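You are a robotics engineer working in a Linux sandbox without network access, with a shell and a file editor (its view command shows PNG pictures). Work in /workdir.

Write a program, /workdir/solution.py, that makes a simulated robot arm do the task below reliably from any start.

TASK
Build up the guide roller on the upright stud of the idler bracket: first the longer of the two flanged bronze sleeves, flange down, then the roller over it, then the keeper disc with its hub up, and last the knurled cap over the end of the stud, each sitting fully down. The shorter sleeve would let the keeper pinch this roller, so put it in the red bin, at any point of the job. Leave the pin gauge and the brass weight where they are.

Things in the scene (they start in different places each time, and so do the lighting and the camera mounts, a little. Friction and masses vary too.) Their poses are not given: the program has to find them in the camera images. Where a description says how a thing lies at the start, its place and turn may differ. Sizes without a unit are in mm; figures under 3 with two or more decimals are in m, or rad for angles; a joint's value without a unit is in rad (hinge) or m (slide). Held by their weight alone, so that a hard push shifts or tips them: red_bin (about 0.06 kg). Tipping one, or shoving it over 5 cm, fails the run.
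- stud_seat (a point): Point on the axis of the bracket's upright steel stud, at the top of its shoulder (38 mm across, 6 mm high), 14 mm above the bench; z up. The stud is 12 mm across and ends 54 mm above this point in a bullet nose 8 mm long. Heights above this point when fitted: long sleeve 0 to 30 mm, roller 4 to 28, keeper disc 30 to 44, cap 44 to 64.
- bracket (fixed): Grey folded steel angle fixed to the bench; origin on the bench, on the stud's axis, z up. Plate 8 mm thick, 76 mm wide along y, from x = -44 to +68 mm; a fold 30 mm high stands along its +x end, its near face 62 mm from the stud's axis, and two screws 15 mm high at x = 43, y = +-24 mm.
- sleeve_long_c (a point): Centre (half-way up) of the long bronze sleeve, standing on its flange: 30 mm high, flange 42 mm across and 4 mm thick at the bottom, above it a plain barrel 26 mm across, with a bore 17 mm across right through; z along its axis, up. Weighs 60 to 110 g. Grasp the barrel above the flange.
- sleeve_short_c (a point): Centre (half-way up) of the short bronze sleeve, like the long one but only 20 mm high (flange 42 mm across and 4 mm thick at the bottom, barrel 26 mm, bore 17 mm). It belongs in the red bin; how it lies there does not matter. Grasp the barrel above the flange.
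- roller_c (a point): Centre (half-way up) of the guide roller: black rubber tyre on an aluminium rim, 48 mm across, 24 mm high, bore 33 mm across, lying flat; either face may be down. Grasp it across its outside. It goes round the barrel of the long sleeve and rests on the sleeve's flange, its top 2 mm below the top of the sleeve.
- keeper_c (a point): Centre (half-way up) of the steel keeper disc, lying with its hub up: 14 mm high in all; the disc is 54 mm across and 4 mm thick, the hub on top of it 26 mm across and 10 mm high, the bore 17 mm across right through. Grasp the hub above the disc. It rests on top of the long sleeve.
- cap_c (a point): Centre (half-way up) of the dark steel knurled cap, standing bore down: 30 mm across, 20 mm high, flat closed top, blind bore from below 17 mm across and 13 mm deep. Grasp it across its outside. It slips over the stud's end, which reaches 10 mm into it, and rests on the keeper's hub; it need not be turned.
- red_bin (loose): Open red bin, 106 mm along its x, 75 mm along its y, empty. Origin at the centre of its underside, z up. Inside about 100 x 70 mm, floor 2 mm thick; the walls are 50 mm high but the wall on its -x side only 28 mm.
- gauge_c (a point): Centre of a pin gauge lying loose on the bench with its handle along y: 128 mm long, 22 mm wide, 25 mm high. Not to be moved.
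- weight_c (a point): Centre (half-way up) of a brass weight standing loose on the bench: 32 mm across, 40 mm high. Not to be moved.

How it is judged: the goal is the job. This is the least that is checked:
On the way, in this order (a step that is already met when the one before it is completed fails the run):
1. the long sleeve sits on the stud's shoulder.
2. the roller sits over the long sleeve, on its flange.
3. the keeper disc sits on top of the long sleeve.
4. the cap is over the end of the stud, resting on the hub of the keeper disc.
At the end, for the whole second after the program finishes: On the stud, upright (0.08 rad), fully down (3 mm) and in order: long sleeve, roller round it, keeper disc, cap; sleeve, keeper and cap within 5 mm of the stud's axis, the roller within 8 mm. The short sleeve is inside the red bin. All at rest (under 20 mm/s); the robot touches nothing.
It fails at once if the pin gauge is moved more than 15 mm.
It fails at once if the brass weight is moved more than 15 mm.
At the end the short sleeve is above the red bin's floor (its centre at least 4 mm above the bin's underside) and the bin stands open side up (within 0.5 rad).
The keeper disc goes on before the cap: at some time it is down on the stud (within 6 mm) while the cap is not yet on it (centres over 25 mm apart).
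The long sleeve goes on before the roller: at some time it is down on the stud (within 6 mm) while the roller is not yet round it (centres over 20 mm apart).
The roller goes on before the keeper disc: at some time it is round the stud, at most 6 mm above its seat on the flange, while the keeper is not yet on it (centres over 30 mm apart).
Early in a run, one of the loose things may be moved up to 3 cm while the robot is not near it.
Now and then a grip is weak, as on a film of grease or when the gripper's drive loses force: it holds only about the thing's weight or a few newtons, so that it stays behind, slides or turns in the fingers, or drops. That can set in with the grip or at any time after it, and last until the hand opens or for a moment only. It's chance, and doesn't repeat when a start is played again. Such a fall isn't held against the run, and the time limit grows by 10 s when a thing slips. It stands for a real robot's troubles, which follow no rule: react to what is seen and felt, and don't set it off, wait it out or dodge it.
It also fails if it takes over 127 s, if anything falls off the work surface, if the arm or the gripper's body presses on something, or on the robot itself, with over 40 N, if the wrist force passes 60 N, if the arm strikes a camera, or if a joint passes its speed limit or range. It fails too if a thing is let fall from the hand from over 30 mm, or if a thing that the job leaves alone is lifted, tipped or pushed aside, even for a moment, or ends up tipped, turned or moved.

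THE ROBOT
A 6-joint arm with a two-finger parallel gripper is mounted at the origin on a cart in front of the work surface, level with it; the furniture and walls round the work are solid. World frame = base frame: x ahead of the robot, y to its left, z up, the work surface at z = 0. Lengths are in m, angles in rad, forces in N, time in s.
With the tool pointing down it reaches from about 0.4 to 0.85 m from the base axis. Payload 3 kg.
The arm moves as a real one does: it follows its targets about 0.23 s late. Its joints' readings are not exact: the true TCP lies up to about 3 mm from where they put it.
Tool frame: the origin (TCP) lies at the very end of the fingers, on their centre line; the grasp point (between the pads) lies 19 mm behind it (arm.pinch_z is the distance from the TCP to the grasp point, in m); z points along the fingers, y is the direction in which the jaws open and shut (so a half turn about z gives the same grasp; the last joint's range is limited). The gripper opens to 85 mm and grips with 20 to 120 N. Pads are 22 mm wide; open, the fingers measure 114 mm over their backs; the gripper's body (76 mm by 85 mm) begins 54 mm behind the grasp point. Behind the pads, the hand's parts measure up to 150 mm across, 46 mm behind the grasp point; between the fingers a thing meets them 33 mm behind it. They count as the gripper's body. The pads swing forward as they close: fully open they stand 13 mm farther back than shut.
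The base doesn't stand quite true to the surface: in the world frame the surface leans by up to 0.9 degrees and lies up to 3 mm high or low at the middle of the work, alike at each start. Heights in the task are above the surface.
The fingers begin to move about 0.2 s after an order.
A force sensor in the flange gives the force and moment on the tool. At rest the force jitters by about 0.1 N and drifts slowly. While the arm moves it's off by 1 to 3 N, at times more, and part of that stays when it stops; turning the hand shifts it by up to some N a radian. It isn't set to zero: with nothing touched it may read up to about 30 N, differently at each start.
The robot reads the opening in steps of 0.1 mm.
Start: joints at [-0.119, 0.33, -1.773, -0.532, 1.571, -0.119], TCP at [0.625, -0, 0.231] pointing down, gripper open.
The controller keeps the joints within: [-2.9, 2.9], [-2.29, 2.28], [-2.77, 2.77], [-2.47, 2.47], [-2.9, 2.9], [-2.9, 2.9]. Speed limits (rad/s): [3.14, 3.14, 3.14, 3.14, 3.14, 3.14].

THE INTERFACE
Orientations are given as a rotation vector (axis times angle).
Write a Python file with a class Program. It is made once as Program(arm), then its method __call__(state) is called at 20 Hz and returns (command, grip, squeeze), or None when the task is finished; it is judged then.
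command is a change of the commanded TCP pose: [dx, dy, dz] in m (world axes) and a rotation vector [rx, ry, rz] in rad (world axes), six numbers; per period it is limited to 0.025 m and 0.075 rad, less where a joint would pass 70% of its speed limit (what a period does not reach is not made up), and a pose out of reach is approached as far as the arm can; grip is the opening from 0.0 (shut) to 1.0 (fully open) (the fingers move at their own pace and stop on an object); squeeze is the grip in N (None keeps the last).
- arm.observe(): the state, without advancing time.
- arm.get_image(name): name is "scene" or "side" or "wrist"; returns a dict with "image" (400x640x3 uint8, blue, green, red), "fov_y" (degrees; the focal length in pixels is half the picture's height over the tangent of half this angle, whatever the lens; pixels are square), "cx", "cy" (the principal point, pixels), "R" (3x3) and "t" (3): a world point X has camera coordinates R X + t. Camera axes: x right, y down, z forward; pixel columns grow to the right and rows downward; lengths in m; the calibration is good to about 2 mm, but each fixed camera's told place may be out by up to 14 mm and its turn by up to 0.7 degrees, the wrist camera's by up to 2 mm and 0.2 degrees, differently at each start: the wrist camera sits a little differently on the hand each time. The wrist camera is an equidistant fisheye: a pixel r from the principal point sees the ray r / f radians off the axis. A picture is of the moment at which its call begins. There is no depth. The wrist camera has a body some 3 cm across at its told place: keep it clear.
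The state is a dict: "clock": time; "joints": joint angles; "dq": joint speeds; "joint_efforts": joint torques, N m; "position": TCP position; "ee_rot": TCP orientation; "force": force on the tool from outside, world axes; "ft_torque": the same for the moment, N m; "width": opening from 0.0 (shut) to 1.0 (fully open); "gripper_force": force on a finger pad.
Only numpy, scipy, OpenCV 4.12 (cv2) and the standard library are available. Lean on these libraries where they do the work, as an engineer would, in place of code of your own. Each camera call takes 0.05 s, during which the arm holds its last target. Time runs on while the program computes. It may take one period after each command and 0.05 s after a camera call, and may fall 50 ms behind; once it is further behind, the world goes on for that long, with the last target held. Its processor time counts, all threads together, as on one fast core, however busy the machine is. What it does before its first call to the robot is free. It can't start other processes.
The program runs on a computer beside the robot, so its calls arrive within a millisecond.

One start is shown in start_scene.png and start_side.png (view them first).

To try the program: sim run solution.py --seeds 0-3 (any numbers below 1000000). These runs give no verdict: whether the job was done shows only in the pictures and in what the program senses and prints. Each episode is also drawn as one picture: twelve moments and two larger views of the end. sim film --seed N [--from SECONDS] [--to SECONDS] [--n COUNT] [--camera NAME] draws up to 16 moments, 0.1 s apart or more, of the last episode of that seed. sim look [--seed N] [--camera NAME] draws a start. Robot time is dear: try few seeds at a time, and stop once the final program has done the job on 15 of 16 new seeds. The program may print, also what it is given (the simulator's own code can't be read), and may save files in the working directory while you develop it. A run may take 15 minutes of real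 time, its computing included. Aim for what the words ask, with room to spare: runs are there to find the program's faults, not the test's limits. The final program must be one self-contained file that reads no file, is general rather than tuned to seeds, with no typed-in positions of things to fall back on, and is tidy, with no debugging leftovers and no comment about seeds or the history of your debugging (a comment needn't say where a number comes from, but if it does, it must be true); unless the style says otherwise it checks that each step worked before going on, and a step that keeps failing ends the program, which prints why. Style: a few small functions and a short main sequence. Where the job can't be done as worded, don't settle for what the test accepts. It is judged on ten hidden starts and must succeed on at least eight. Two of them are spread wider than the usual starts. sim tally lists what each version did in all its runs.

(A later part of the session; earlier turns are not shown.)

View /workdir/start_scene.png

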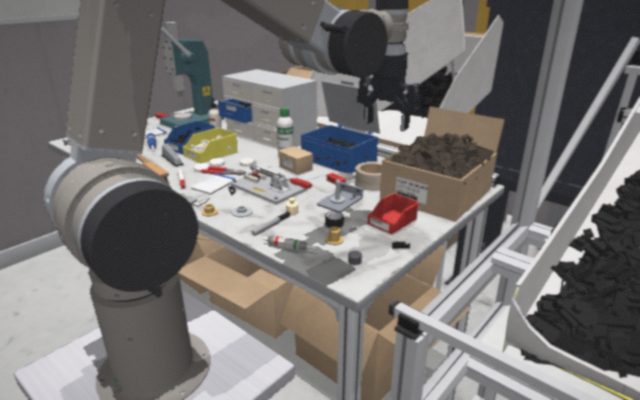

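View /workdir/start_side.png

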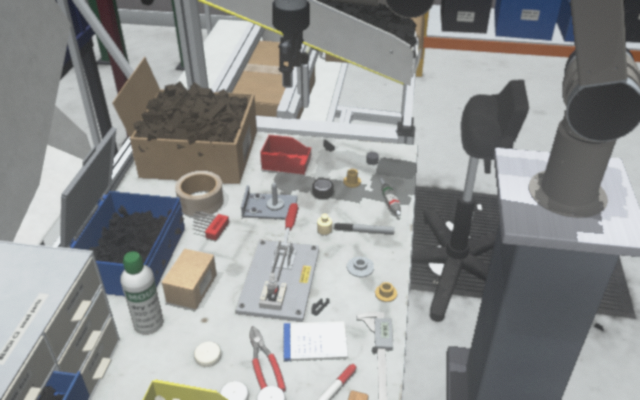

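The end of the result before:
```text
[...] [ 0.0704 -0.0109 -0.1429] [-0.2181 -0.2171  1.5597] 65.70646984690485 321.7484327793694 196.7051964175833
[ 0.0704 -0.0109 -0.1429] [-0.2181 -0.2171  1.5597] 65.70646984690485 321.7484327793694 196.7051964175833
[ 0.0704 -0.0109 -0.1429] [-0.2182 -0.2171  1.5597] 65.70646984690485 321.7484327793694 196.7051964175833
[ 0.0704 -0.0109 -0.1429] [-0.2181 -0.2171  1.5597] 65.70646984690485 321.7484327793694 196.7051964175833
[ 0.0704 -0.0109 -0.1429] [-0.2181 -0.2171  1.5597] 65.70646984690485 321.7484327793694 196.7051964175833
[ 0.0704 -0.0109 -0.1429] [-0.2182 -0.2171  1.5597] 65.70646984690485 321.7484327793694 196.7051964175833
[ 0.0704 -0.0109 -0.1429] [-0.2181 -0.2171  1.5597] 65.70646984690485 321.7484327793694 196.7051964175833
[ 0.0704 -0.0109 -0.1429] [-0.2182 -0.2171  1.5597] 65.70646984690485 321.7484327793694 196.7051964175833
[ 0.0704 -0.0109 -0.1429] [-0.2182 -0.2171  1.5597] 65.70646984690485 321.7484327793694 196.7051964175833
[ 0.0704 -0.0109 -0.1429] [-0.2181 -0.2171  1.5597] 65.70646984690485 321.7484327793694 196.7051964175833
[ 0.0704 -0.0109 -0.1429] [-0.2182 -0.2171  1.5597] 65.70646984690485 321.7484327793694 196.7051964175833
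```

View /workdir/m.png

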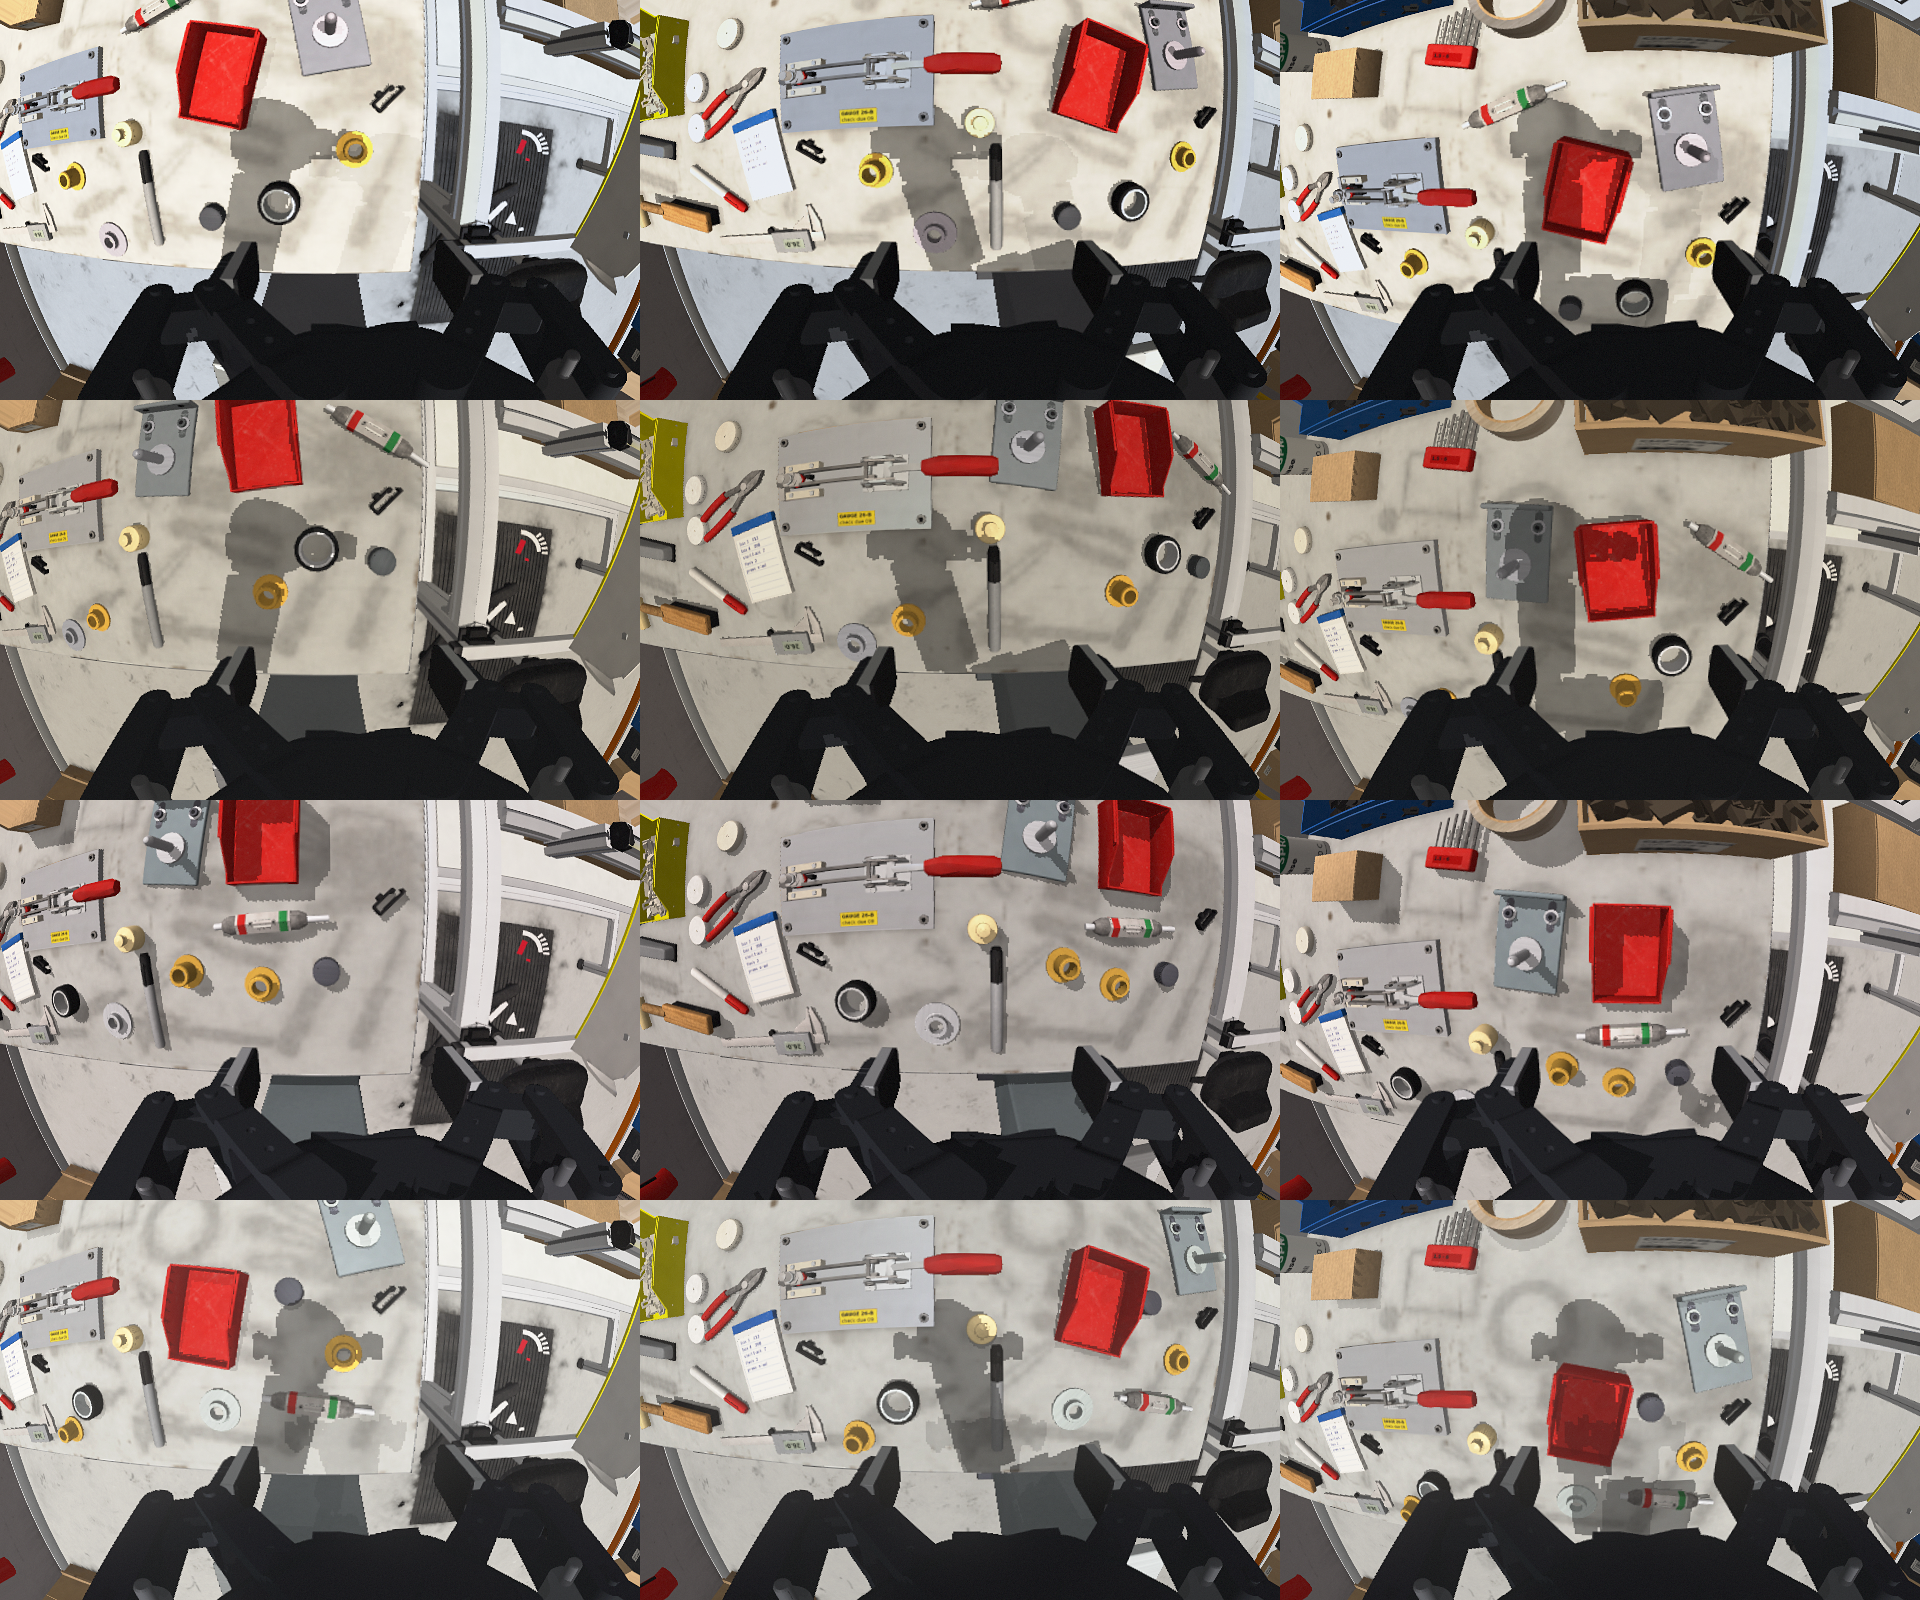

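```bash
cd /workdir; cat > u.py <<'E'
import cv2,numpy as np,pickle
np.set_printoptions(precision=4,suppress=True,linewidth=200)
def load(k): return pickle.load(open(f'd/s{k:02d}.pkl','rb'))[0]
def proj(c,P):
    q=P@c['R'].T+c['t']; f=200/np.tan(np.radians(c['fov_y'])/2)
    r=np.hypot(q[...,0],q[...,1])+1e-12; k=f*np.arctan2(r,q[...,2])/r
    return np.stack([c['cx']+k*q[...,0],c['cy']+k*q[...,1]],-1)
def ray(c,uv):
    f=200/np.tan(np.radians(c['fov_y'])/2); d=(np.array(uv,float)-[c['cx'],c['cy']])/f; a=np.linalg.norm(d)
    return -c['R'].T@c['t'], c['R'].T@np.r_[d/a*np.sin(a),np.cos(a)]
def tri(cs,uvs):
    A=0;b=0
    for c,uv in zip(cs,uvs):
        o,d=ray(c,uv);M=np.eye(3)-np.outer(d,d);A=A+M;b=b+M@o
    return np.linalg.solve(A,b)
def ortho(c,z=0):
    X,Y=np.meshgrid(np.arange(.85,.33,-.001),np.arange(.42,-.24,-.001),indexing='ij')
    uv=proj(c,np.stack([X,Y,0*X+z],-1)).astype('f4')
    return cv2.remap(c['image'],uv[...,0],uv[...,1],cv2.INTER_LINEAR)
E
python3 -c "
from u import *
v=load(1)
print('handle tip',tri(v[1:],[(117,88),(357,65),(194,200)]))
print('handle root',tri(v[1:],[(73,94),(283,65),(138,199)]))
print('weight',tri(v[1:],[(127,138),(350,128),(203,242)]))
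print('pen end',tri(v[1:3],[(159,245),(354,249)]))
print('bench corner',tri(v[1:3],[(413,273),(555,260)]))
cv2.imwrite('m.png',np.vstack([np.hstack([ortho(c) for c in load(k)[1:]]) for k in (1,4,6)]))
"
```

View /workdir/m.png

```text
handle tip [0.583  0.1965 0.0477]
handle root [0.5846 0.2662 0.0515]
weight [0.5232 0.2016 0.025 ]
pen end [0.3765 0.1905 0.0012]
bench corner [ 0.3314 -0.153  -0.0135]
```

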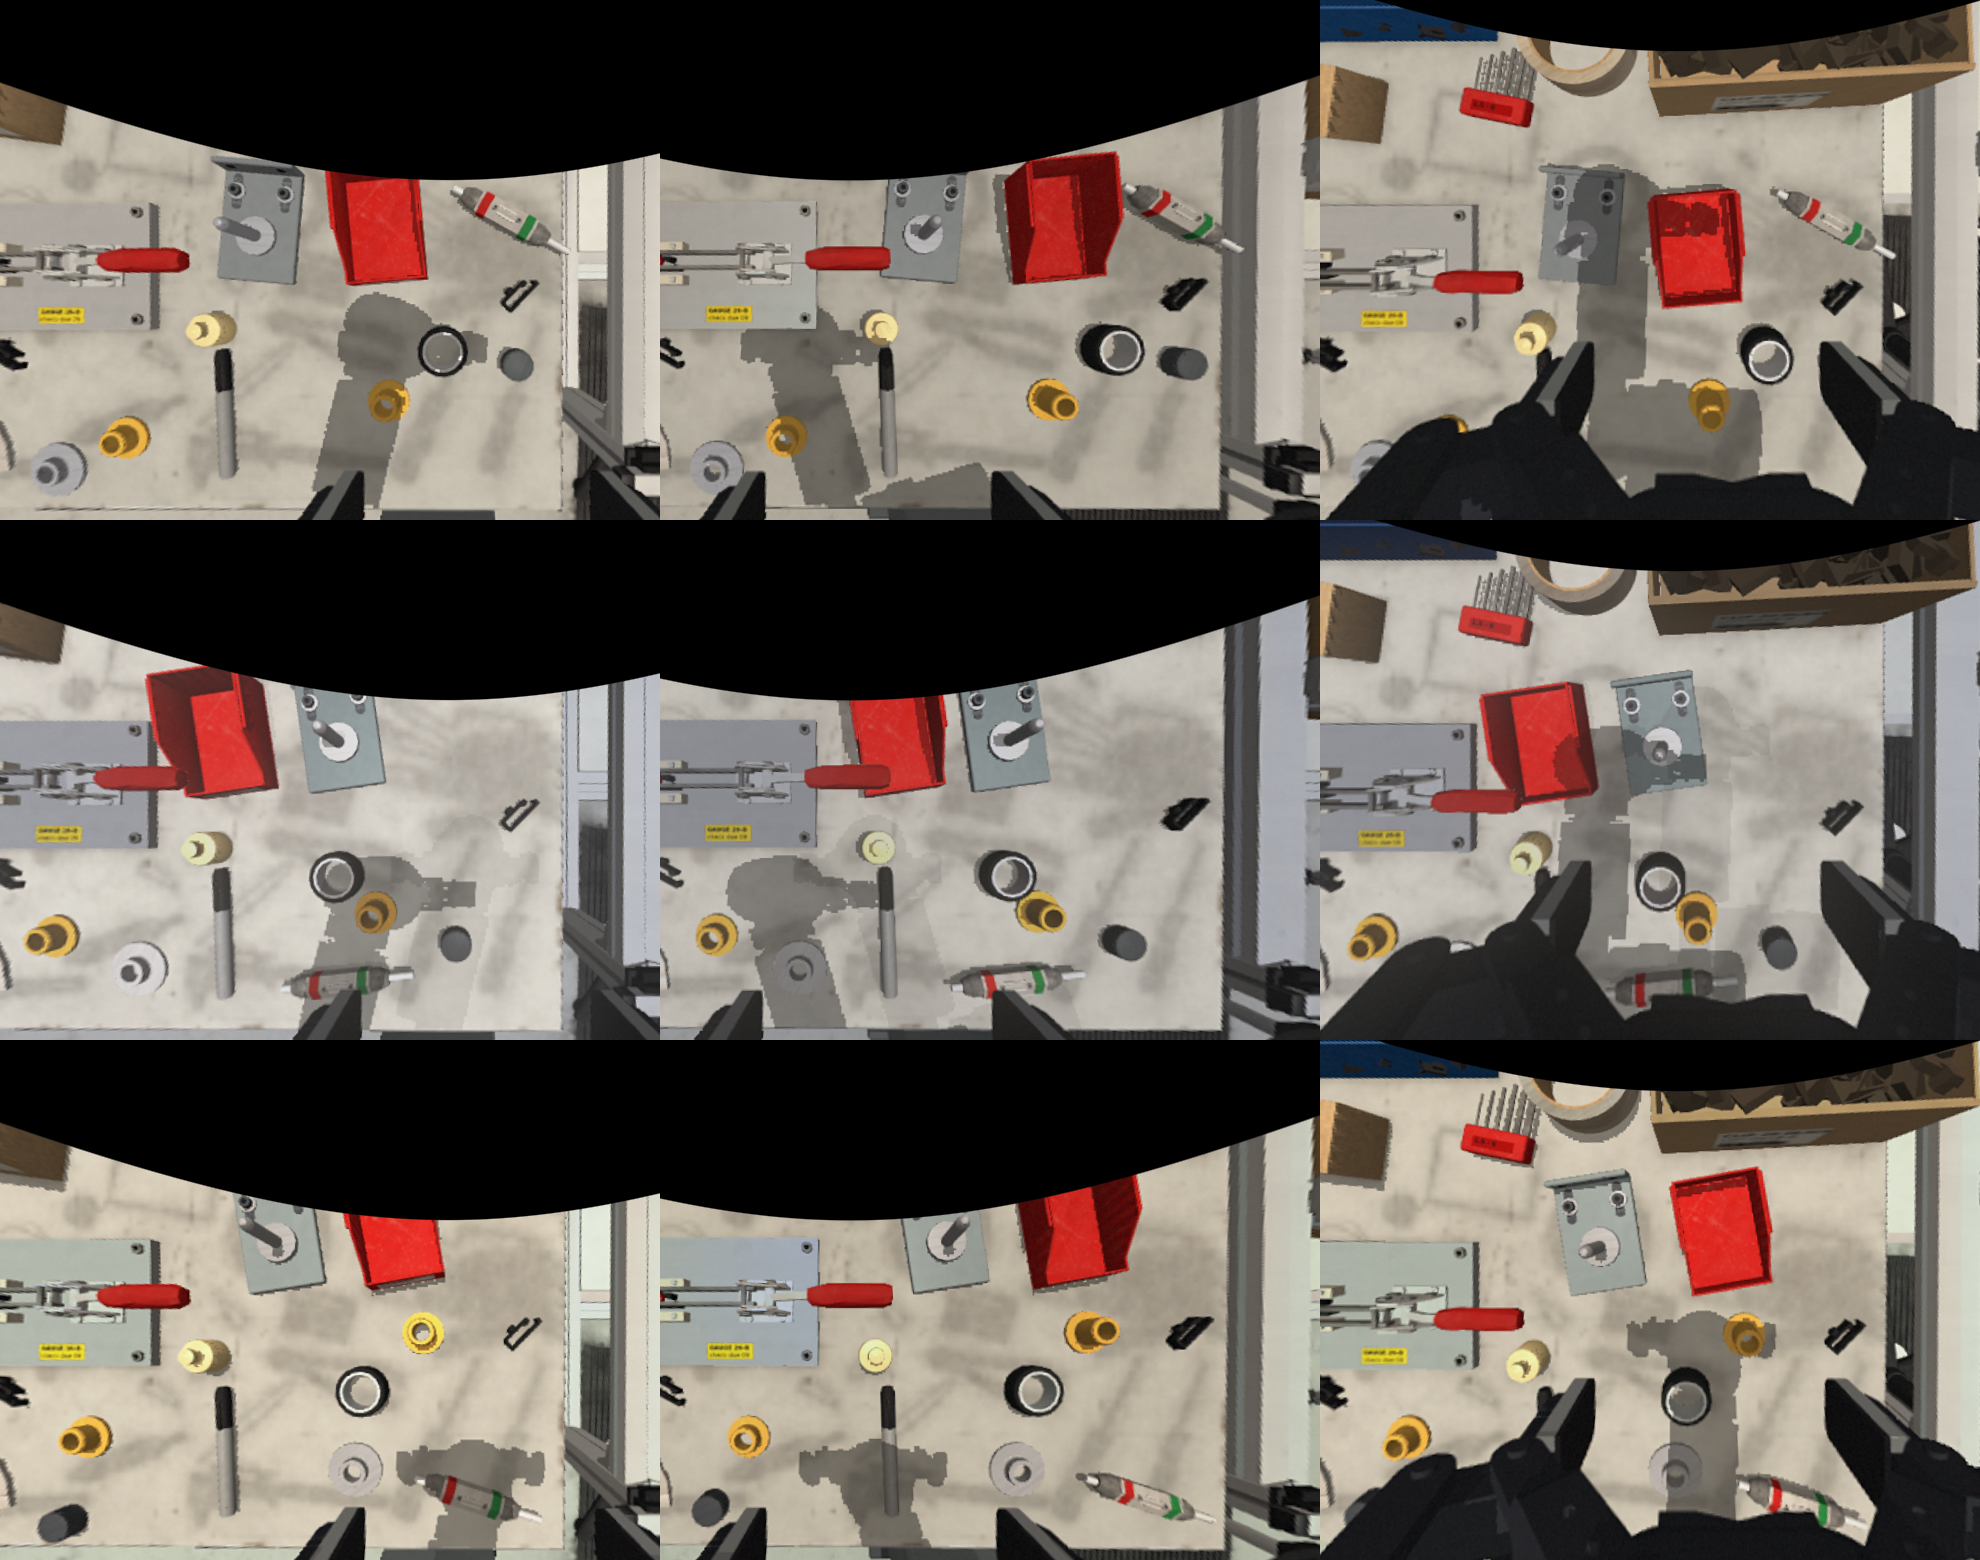

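```bash
cd /workdir; cat > vis.py <<'E'
from collections import namedtuple

import cv2
import numpy as np
from scipy.optimize import minimize
from scipy.spatial.transform import Rotation

MM = 1e-3
UP = np.array([0.0, 0.0, 1.0])

# A turned part is a stack of tubes (bore radius, outer radius, bottom, top), in mm.
Part = namedtuple("Part", "name tubes colour grip_width grip_height seat")
LONG = Part("long sleeve", ((8.5, 21, 0, 4), (8.5, 13, 4, 30)), "bronze", 26, 13, 0)
SHORT = Part("short sleeve", ((8.5, 21, 0, 4), (8.5, 13, 4, 20)), "bronze", 26, 8, None)
ROLLER = Part("roller", ((16.5, 24, 0, 24),), "dark", 48, 7, 4)
KEEPER = Part("keeper disc", ((8.5, 27, 0, 4), (8.5, 13, 4, 14)), "steel", 26, 5.5, 30)
CAP = Part("cap", ((8.5, 15, 0, 13), (0, 15, 13, 20)), "dark", 30, 6, 44)
STUD = Part("stud", ((0, 19, -6, 0), (0, 6, 0, 46)), "steel", None, None, None)
PARTS = (SHORT, LONG, ROLLER, KEEPER, CAP)


def edge_field(image):
    """Edges as a doubled-angle vector field, about 1 long on any clear edge."""
    smooth = cv2.GaussianBlur(np.log(image.astype(np.float32) + 25), (0, 0), 0.7)
    gx, gy = (cv2.Sobel(smooth, -1, *d, scale=1 / 8) for d in ((1, 0), (0, 1)))
    total = np.ones((1, 3), np.float32) / 3
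    a, b = cv2.transform(gx * gx - gy * gy, total), cv2.transform(2 * gx * gy, total)
    strength = np.sqrt(np.hypot(a, b)) + 1e-6
    scale = 1 / (strength * (cv2.dilate(strength, np.ones((3, 3))) + 0.02))
    return np.dstack([a * scale, b * scale])


class View:
    """A picture from the wrist camera with its fisheye geometry."""

    def __init__(self, shot):
        self.image, self.R, self.t = shot["image"], np.array(shot["R"]), np.array(shot["t"])
        self.focal = self.image.shape[0] / 2 / np.tan(np.radians(shot["fov_y"]) / 2)
        self.centre = np.array([shot["cx"], shot["cy"]])
        self.eye = -self.R.T @ self.t
        self.edges = edge_field(self.image)

    def project(self, points):
        q = points @ self.R.T + self.t
        r = np.hypot(q[..., :1], q[..., 1:2]) + 1e-12
        return self.centre + self.focal * np.arctan2(r, q[..., 2:]) / r * q[..., :2]

    def sample(self, layer, points):
        """Values of an image layer at a 2-D array of world points; zero outside the picture."""
        return cv2.remap(layer, self.project(points).astype(np.float32), None, cv2.INTER_LINEAR)


def grid(low, high, step, z=0.0):
    x, y = np.meshgrid(np.arange(low[0], high[0], step), np.arange(low[1], high[1], step))
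    return np.dstack([x, y, np.full_like(x, z)])


def outline(part, eye):
    """Points and tangents of a part's rims and flanks as seen from eye, in the part's frame."""
    points, tangents = [], []
    bottom, top = part.tubes[0][2], part.tubes[-1][3]
    bearing = np.arctan2(eye[1], eye[0])
    for bore, outer, z0, z1 in part.tubes:
        rims = [(outer, z) for z in (z0, z1) if part is not CAP or z in (bottom, top)]
        rims += [(bore, z) for z in (z0, z1) if bore and z in (bottom, top)]
        for r, z in rims:
            a = np.linspace(0, 2 * np.pi, int(2.5 * r) + 8, endpoint=False)
            points.append(np.c_[r * np.cos(a), r * np.sin(a), np.full_like(a, z)])
            tangents.append(np.c_[-np.sin(a), np.cos(a), 0 * a])
        if np.hypot(*eye[:2]) > 2 * outer * MM:
            z = np.arange(z0 + 1, z1, 2.0)
            for a in bearing + np.array([-1, 1]) * np.arccos(outer * MM / np.hypot(*eye[:2])):
                points.append(np.c_[0 * z + outer * np.cos(a), 0 * z + outer * np.sin(a), z])
                tangents.append(np.tile(UP, (len(z), 1)))
    points, tangents = np.vstack(points), np.vstack(tangents)
    sight = eye / MM - points
    sight /= np.linalg.norm(sight, axis=1, keepdims=True)
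    path = points[:, None] + sight[:, None] * np.arange(1.0, 60, 1.5)[:, None]
    r, z = np.hypot(path[..., 0], path[..., 1]), path[..., 2]
    hidden = np.zeros(len(points), bool)
    for bore, outer, z0, z1 in part.tubes:
        hidden |= ((r > bore + 0.05) & (r < outer - 0.05) & (z > z0) & (z < z1)).any(axis=1)
    return points[~hidden] * MM, tangents[~hidden]


def matcher(part, view, base, turn=np.eye(3)):
    """A function that tells how well the part's outline lies on the view's edges at given places."""
    points, tangents = outline(part, turn.T @ (view.eye - base))
    points, tangents = points @ turn.T, tangents @ turn.T
    d = view.project(base + points + 0.1 * MM * tangents) - view.project(base + points)
    angle = 2 * np.arctan2(d[:, 0], -d[:, 1])
    expected = np.c_[np.cos(angle), np.sin(angle)] / len(points)
    return lambda places: np.einsum("pnk,nk->p", view.sample(view.edges, places[:, None] + points), expected)


def fit(part, views, guess, reach=3 * MM, free_height=False):
    """The upright part's base point near guess, and the quality of the match (0 to 1)."""
    place = np.array(guess, float)
    for span, step in ((reach, 1.5 * MM), (1.5 * MM, 0.5 * MM), (0.4 * MM, 0.1 * MM)):
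        matchers = [matcher(part, v, place) for v in views]
        offsets = np.arange(-span, span + step / 2, step)
        heights = np.linspace(-1, 1, 7) * min(2 * span, 6 * MM) if free_height else [0]
        places = place + np.stack(np.meshgrid(offsets, offsets, heights), -1).reshape(-1, 3)
        scores = np.mean([m(places) for m in matchers], axis=0)
        place = places[scores.argmax()]
    return place, scores.max()


def candidates(part, views, low, high, z, count):
    """The places in a rectangle where the part's upper rims show best."""
    step, votes = 1.5 * MM, 0
    rims = [(outer, z1) for _, outer, _, z1 in part.tubes[:1] if part is not CAP]
    bore, outer, _, top = part.tubes[-1]
    if part is not STUD:
        rims += [(r, top) for r in (bore, outer) if r]
    offset = np.arange(-20, 21) * step / MM
    u, v = np.meshgrid(offset, offset)
    for height in {h for _, h in rims}:
        plane = grid(np.array(low) - 0.03, np.array(high) + 0.03, step, z + height * MM)
        field = sum(edge_field(view.sample(view.image, plane)) for view in views)
        ring = sum(np.exp(-(np.hypot(u, v) - r) ** 2) / r for r, h in rims if h == height)
        angle = 2 * np.arctan2(v, u)
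        votes += cv2.filter2D(field[..., 0], -1, ring * np.cos(angle)) + cv2.filter2D(field[..., 1], -1, ring * np.sin(angle))
    votes, plane = votes[20:-20, 20:-20], plane[20:-20, 20:-20]
    peaks = votes == cv2.dilate(votes, np.ones((15, 15)))
    best = np.argsort(-votes[peaks])[:count]
    return [np.r_[p[:2], z] for p in plane[peaks][best]]


def top_colour(part, view, place):
    bore, outer, _, top = part.tubes[-1] if part not in (STUD,KEEPER) else (15,*part.tubes[0][1:])
    a = np.linspace(0, 2 * np.pi, 24, endpoint=False)
    r = outer - 2
    ring = place + np.c_[r * np.cos(a), r * np.sin(a), 0 * a + top] * MM
    return np.median(view.sample(view.image, ring[None])[0], axis=0)
E
cat > t1.py <<'E'
from u import *; from vis import *; import time
rows=[]
for k in range(8):
    t=time.process_time(); V=[View(c) for c in load(k)]; ims=[v.image.copy() for v in V]; print('set',k)
    for part in PARTS+(STUD,):
        vs=V[1:3] if part is not STUD else [V[0],V[3]]
        lo,hi=((.35,-.14),(.68,.40)) if part is not STUD else ((.52,-.14),(.75,.25))
        res=[]
        for c in candidates(part,vs,lo,hi,0.014*(part is STUD),5):
            p,s=fit(part,vs,c,free_height=True); res.append((s,p))
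        res.sort(key=lambda r:-r[0])
        print(' ',part.name.ljust(13),' | '.join(f"{s:.2f} {np.round(p*1e3,1)} {top_colour(part,vs[0],p).astype(int)}" for s,p in res[:3]))
        for v,im in zip(V,ims):
            P,_=outline(part,v.eye-res[0][1])
            for q in v.project(P+res[0][1]): cv2.circle(im,tuple(np.round(q).astype(int)),0,(0,255,0))
    print(time.process_time()-t); rows.append(np.hstack(ims[1:]))
cv2.imwrite('m.png',np.vstack(rows[:4]))
E
OMP_NUM_THREADS=1 python3 t1.py
```

```text
set 0
  short sleeve  0.63 [499.4 -64.7  -1.3] [ 51 131 172] | 0.47 [474.5 330.6  -3.7] [31 75 98] | 0.35 [435.5  17.9   7.8] [136 147 152]
  long sleeve   0.63 [474.3 331.   -5.3] [ 95 230 248] | 0.47 [499.4 -64.6  -1.5] [ 62 153 201] | 0.35 [443.3  20.4   2. ] [116 124 128]
  roller        0.59 [439.9  20.1  -4. ] [30 31 32] | 0.19 [387.9 256.7  -2.3] [221 218 229] | 0.18 [502.6 -56.4  -5. ] [131 223 227]
  keeper disc   0.31 [499.6 -64.7   4.3] [211 224 229] | 0.30 [444.1  22.5   9.8] [130 138 139] | 0.29 [473.4 331.8   9.5] [228 238 243]
  cap           0.71 [421.  103.7  -4.3] [102 102 103] | 0.55 [528.5 211.9  -1.5] [203 246 244] | 0.43 [499.6 -58.5  -2. ] [ 59 141 186]
  stud          0.57 [629.3 -37.7  13.2] [233 231 238] | 0.23 [529.3 212.9   6.5] [130 153 167] | 0.19 [625.   97.3  17.5] [ 20  23 132]
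1.345745438
set 1
  short sleeve  0.59 [412.7 294.6  -5. ] [ 70 168 220] | 0.49 [450.4  31.5  -1.5] [ 35  88 118] | 0.30 [499.2 -25.6   5.8] [103 109 113]
  long sleeve   0.61 [450.3  31.5  -2.7] [ 41 105 142] | 0.30 [504.8 -17.6   5.7] [105 113 117] | 0.27 [521.  203.6  -1.5] [156 179 190]
  roller        0.55 [501.4 -22.8  -4.7] [22 22 22] | 0.25 [455.2  33.8  -9.8] [100 117 123] | 0.24 [418.3 286.9  -9.8] [131 174 197]
  keeper disc   0.42 [380.7 364.4  -4.5] [167 167 170] | 0.29 [504.2 -27.3   0.5] [103 112 116] | 0.27 [409.7 299.9  -4.5] [143 165 186]
  cap           0.70 [489.1 -92.    0.3] [86 87 86] | 0.58 [522.1 200.8   2.5] [155 222 242] | 0.43 [505.  -24.6   9.5] [106 115 120]
  stud          0.52 [611.4 161.3   6.2] [172 172 175] | 0.24 [522.8 202.3   6.5] [105 143 163] | 0.18 [662.4 144.3   4.2] [127 130 128]
1.1012201999999998
set 2
  short sleeve  0.61 [459.5  40.9  -1.7] [ 71 170 225] | 0.32 [438.9 360.6   9.5] [178 185 191] | 0.32 [410.4 255.6  -6. ] [199 198 203]
  long sleeve   0.48 [459.2  40.4  -4. ] [ 71 165 216] | 0.38 [481.9 112.5  -2.7] [ 46 103 137] | 0.32 [474.1 135.8  -9. ] [ 65 162 215]
  roller        0.53 [438.9 356.8  -7.8] [41 41 43] | 0.25 [456.3  37.5  -2.7] [140 173 198] | 0.22 [482.5 124.4   4. ] [163 171 181]
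  keeper disc   0.48 [408.1 260.9  -6.3] [196 195 201] | 0.32 [440.3 359.6   0.7] [67 67 70] | 0.29 [455.2  42.7   6.7] [179 186 196]
  cap           0.67 [476.3 -33.4  -1.5] [92 85 88] | 0.56 [521.8 208.8   1.8] [169 229 247] | 0.45 [464.6  41.9  -5.5] [ 68 165 218]
  stud          0.59 [624.3 147.7   9.5] [201 199 206] | 0.15 [595.5  56.3   6.2] [ 23  26 135] | 0.14 [593.8  19.    6.2] [ 38  42 215]
1.3396049319999999
set 3
  short sleeve  0.62 [495.2 -51.9   1.3] [ 66 129 162] | 0.49 [390.7 360.3  -5.2] [ 56  99 124] | 0.30 [433.4 307.3   5. ] [122 123 123]
  long sleeve   0.67 [391.1 359.9  -5.3] [ 93 191 230] | 0.44 [494.9 -52.   -1. ] [ 68 133 170] | 0.29 [441.2 299.1  -1.3] [125 126 124]
  roller        0.58 [437.9 304.1  -6.7] [54 56 57] | 0.27 [493.6 -47.4  -9.3] [122 131 159] | 0.21 [430.   98.1  -5.8] [213 220 219]
  keeper disc   0.42 [428.8  95.4  -0.3] [218 222 220] | 0.33 [439.4 305.9   5.3] [90 92 94] | 0.30 [390.4 360.7   8.8] [191 208 218]
  cap           0.58 [521.9 209.7   3.8] [190 242 252] | 0.47 [563.    6.1  -1.5] [108 102 103] | 0.43 [497.8 -46.    0.5] [ 67 132 166]
  stud          0.55 [630. -73.  14.] [236 240 236] | 0.20 [526.3 202.7  21.7] [144 169 180] | 0.17 [562.3  10.2  14.5] [ 99 102 104]
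1.521619362
set 4
  short sleeve  0.63 [434.8 364.1  -3.3] [ 92 182 221] | 0.54 [459.   43.9   0.7] [ 53  88 111] | 0.32 [496.8  86.4   1.3] [120 124 126]
  long sleeve   0.65 [458.9  44.   -0.5] [ 62 117 152] | 0.31 [495.   74.5   4. ] [112 119 121] | 0.29 [438.2 351.7   9.3] [201 210 216]
  roller        0.57 [496.1  78.6  -2.7] [52 55 57] | 0.27 [462.9  45.6  -9.5] [113 127 141] | 0.21 [440.9 353.4  -9.8] [ 98 189 218]
  keeper disc   0.42 [402.7 279.4  -0.7] [207 208 212] | 0.36 [494.   81.8   1. ] [54 57 59] | 0.30 [434.7 363.9   3. ] [194 207 215]
  cap           0.71 [430.7 -35.   -0.3] [91 91 91] | 0.57 [523.7 203.7   4.3] [181 223 223] | 0.41 [457.8  44.1   0.2] [ 58 105 136]
  stud          0.61 [624.5  78.1  11.7] [139 139 142] | 0.23 [522.8 204.9   8.5] [131 149 158] | 0.11 [ 540.9 -115.7   15. ] [185 194 198]
1.1429775600000003
set 5
  short sleeve  0.64 [383.  356.5  -4.3] [ 82 190 224] | 0.49 [434.3 -67.6   2.3] [ 58  85 103] | 0.29 [535.1 216.1   5.3] [176 230 229]
  long sleeve   0.64 [434.2 -67.4   1.3] [ 63 106 131] | 0.28 [538.7 213.9   3.5] [177 201 206] | 0.26 [387.6 344.9   7. ] [167 186 201]
  roller        0.31 [462.  291.1  -9.8] [192 200 206] | 0.25 [463.5 253.9   2.5] [36 37 38] | 0.19 [435.1 -62.4  -8.8] [ 92 145 160]
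  keeper disc   0.41 [417.9  77.    0.7] [193 202 199] | 0.31 [380.  362.9  -4.3] [168 197 206] | 0.26 [432.5 -72.7   9.8] [146 156 166]
  cap           0.72 [438.9   4.1  -1. ] [64 65 66] | 0.58 [536.7 214.4  -1.3] [165 221 221] | 0.41 [387.2 350.1  -3.3] [ 39  92 116]
  stud          0.54 [635.7 -44.4  15.8] [165 171 168] | 0.20 [534.  214.4   7.5] [125 149 162] | 0.12 [557.2  31.7  23.8] [103 107 113]
1.1353366710000001
set 6
  short sleeve  0.64 [453.3 332.2  -3.7] [ 81 194 240] | 0.56 [557.8  -3.2   2.3] [ 90 220 245] | 0.35 [495.9  54.6   9.8] [156 173 183]
  long sleeve   0.65 [557.7  -3.1   1. ] [ 85 207 239] | 0.36 [500.6  50.6   7. ] [137 153 160] | 0.28 [455.7 321.8   6.7] [186 206 217]
  roller        0.60 [501.2  53.5  -2. ] [32 34 35] | 0.30 [556.7   0.2  -6.5] [172 202 213] | 0.20 [424.1  63.8  -3.5] [177 187 195]
  keeper disc   0.42 [422.3  64.4   0. ] [178 186 195] | 0.37 [498.3  54.6   7.3] [44 47 49] | 0.31 [451.4 337.3  -2.7] [170 192 218]
  cap           0.60 [535.  206.4   3.7] [170 238 245] | 0.50 [501.3  54.3   4.7] [117 127 132] | 0.45 [557.3  -9.    0. ] [ 80 196 227]
  stud          0.55 [643.6 140.6   7.2] [180 189 197] | 0.29 [561.2  -2.2  11.2] [ 45 111 153] | 0.24 [532.2 206.8   7.2] [115 149 170]
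1.1063833499999998
set 7
  short sleeve  0.65 [421.9 -70.8  -0.3] [ 85 204 245] | 0.43 [389.3 331.1  -4.5] [ 36  81 106] | 0.33 [443.7 261.4   7.3] [104 102 104]
  long sleeve   0.60 [389.2 330.9  -5.3] [ 88 201 242] | 0.45 [422.1 -70.6  -2.7] [ 94 206 244] | 0.29 [450.5 258.   -2. ] [106 105 106]
  roller        0.54 [447.9 260.5  -6. ] [40 39 41] | 0.24 [426.3 -64.6  -7.3] [192 221 226] | 0.24 [528.9 213.5  -3.7] [202 212 217]
  keeper disc   0.34 [448.5  39.6  -3.3] [126 130 132] | 0.31 [447.  257.6   7.8] [89 90 92] | 0.28 [421.6 -70.7   5.5] [198 208 214]
  cap           0.72 [444.4 130.9  -4. ] [117 119 120] | 0.58 [529.8 214.6   3.5] [193 244 252] | 0.43 [425.  -65.2  -0.7] [ 82 197 240]
  stud          0.56 [636.2  97.5  11.5] [205 211 213] | 0.20 [531.3 214.8   9.2] [151 175 189] | 0.13 [543.8  69.3  23.8] [110 115 121]
1.1342533499999998
```

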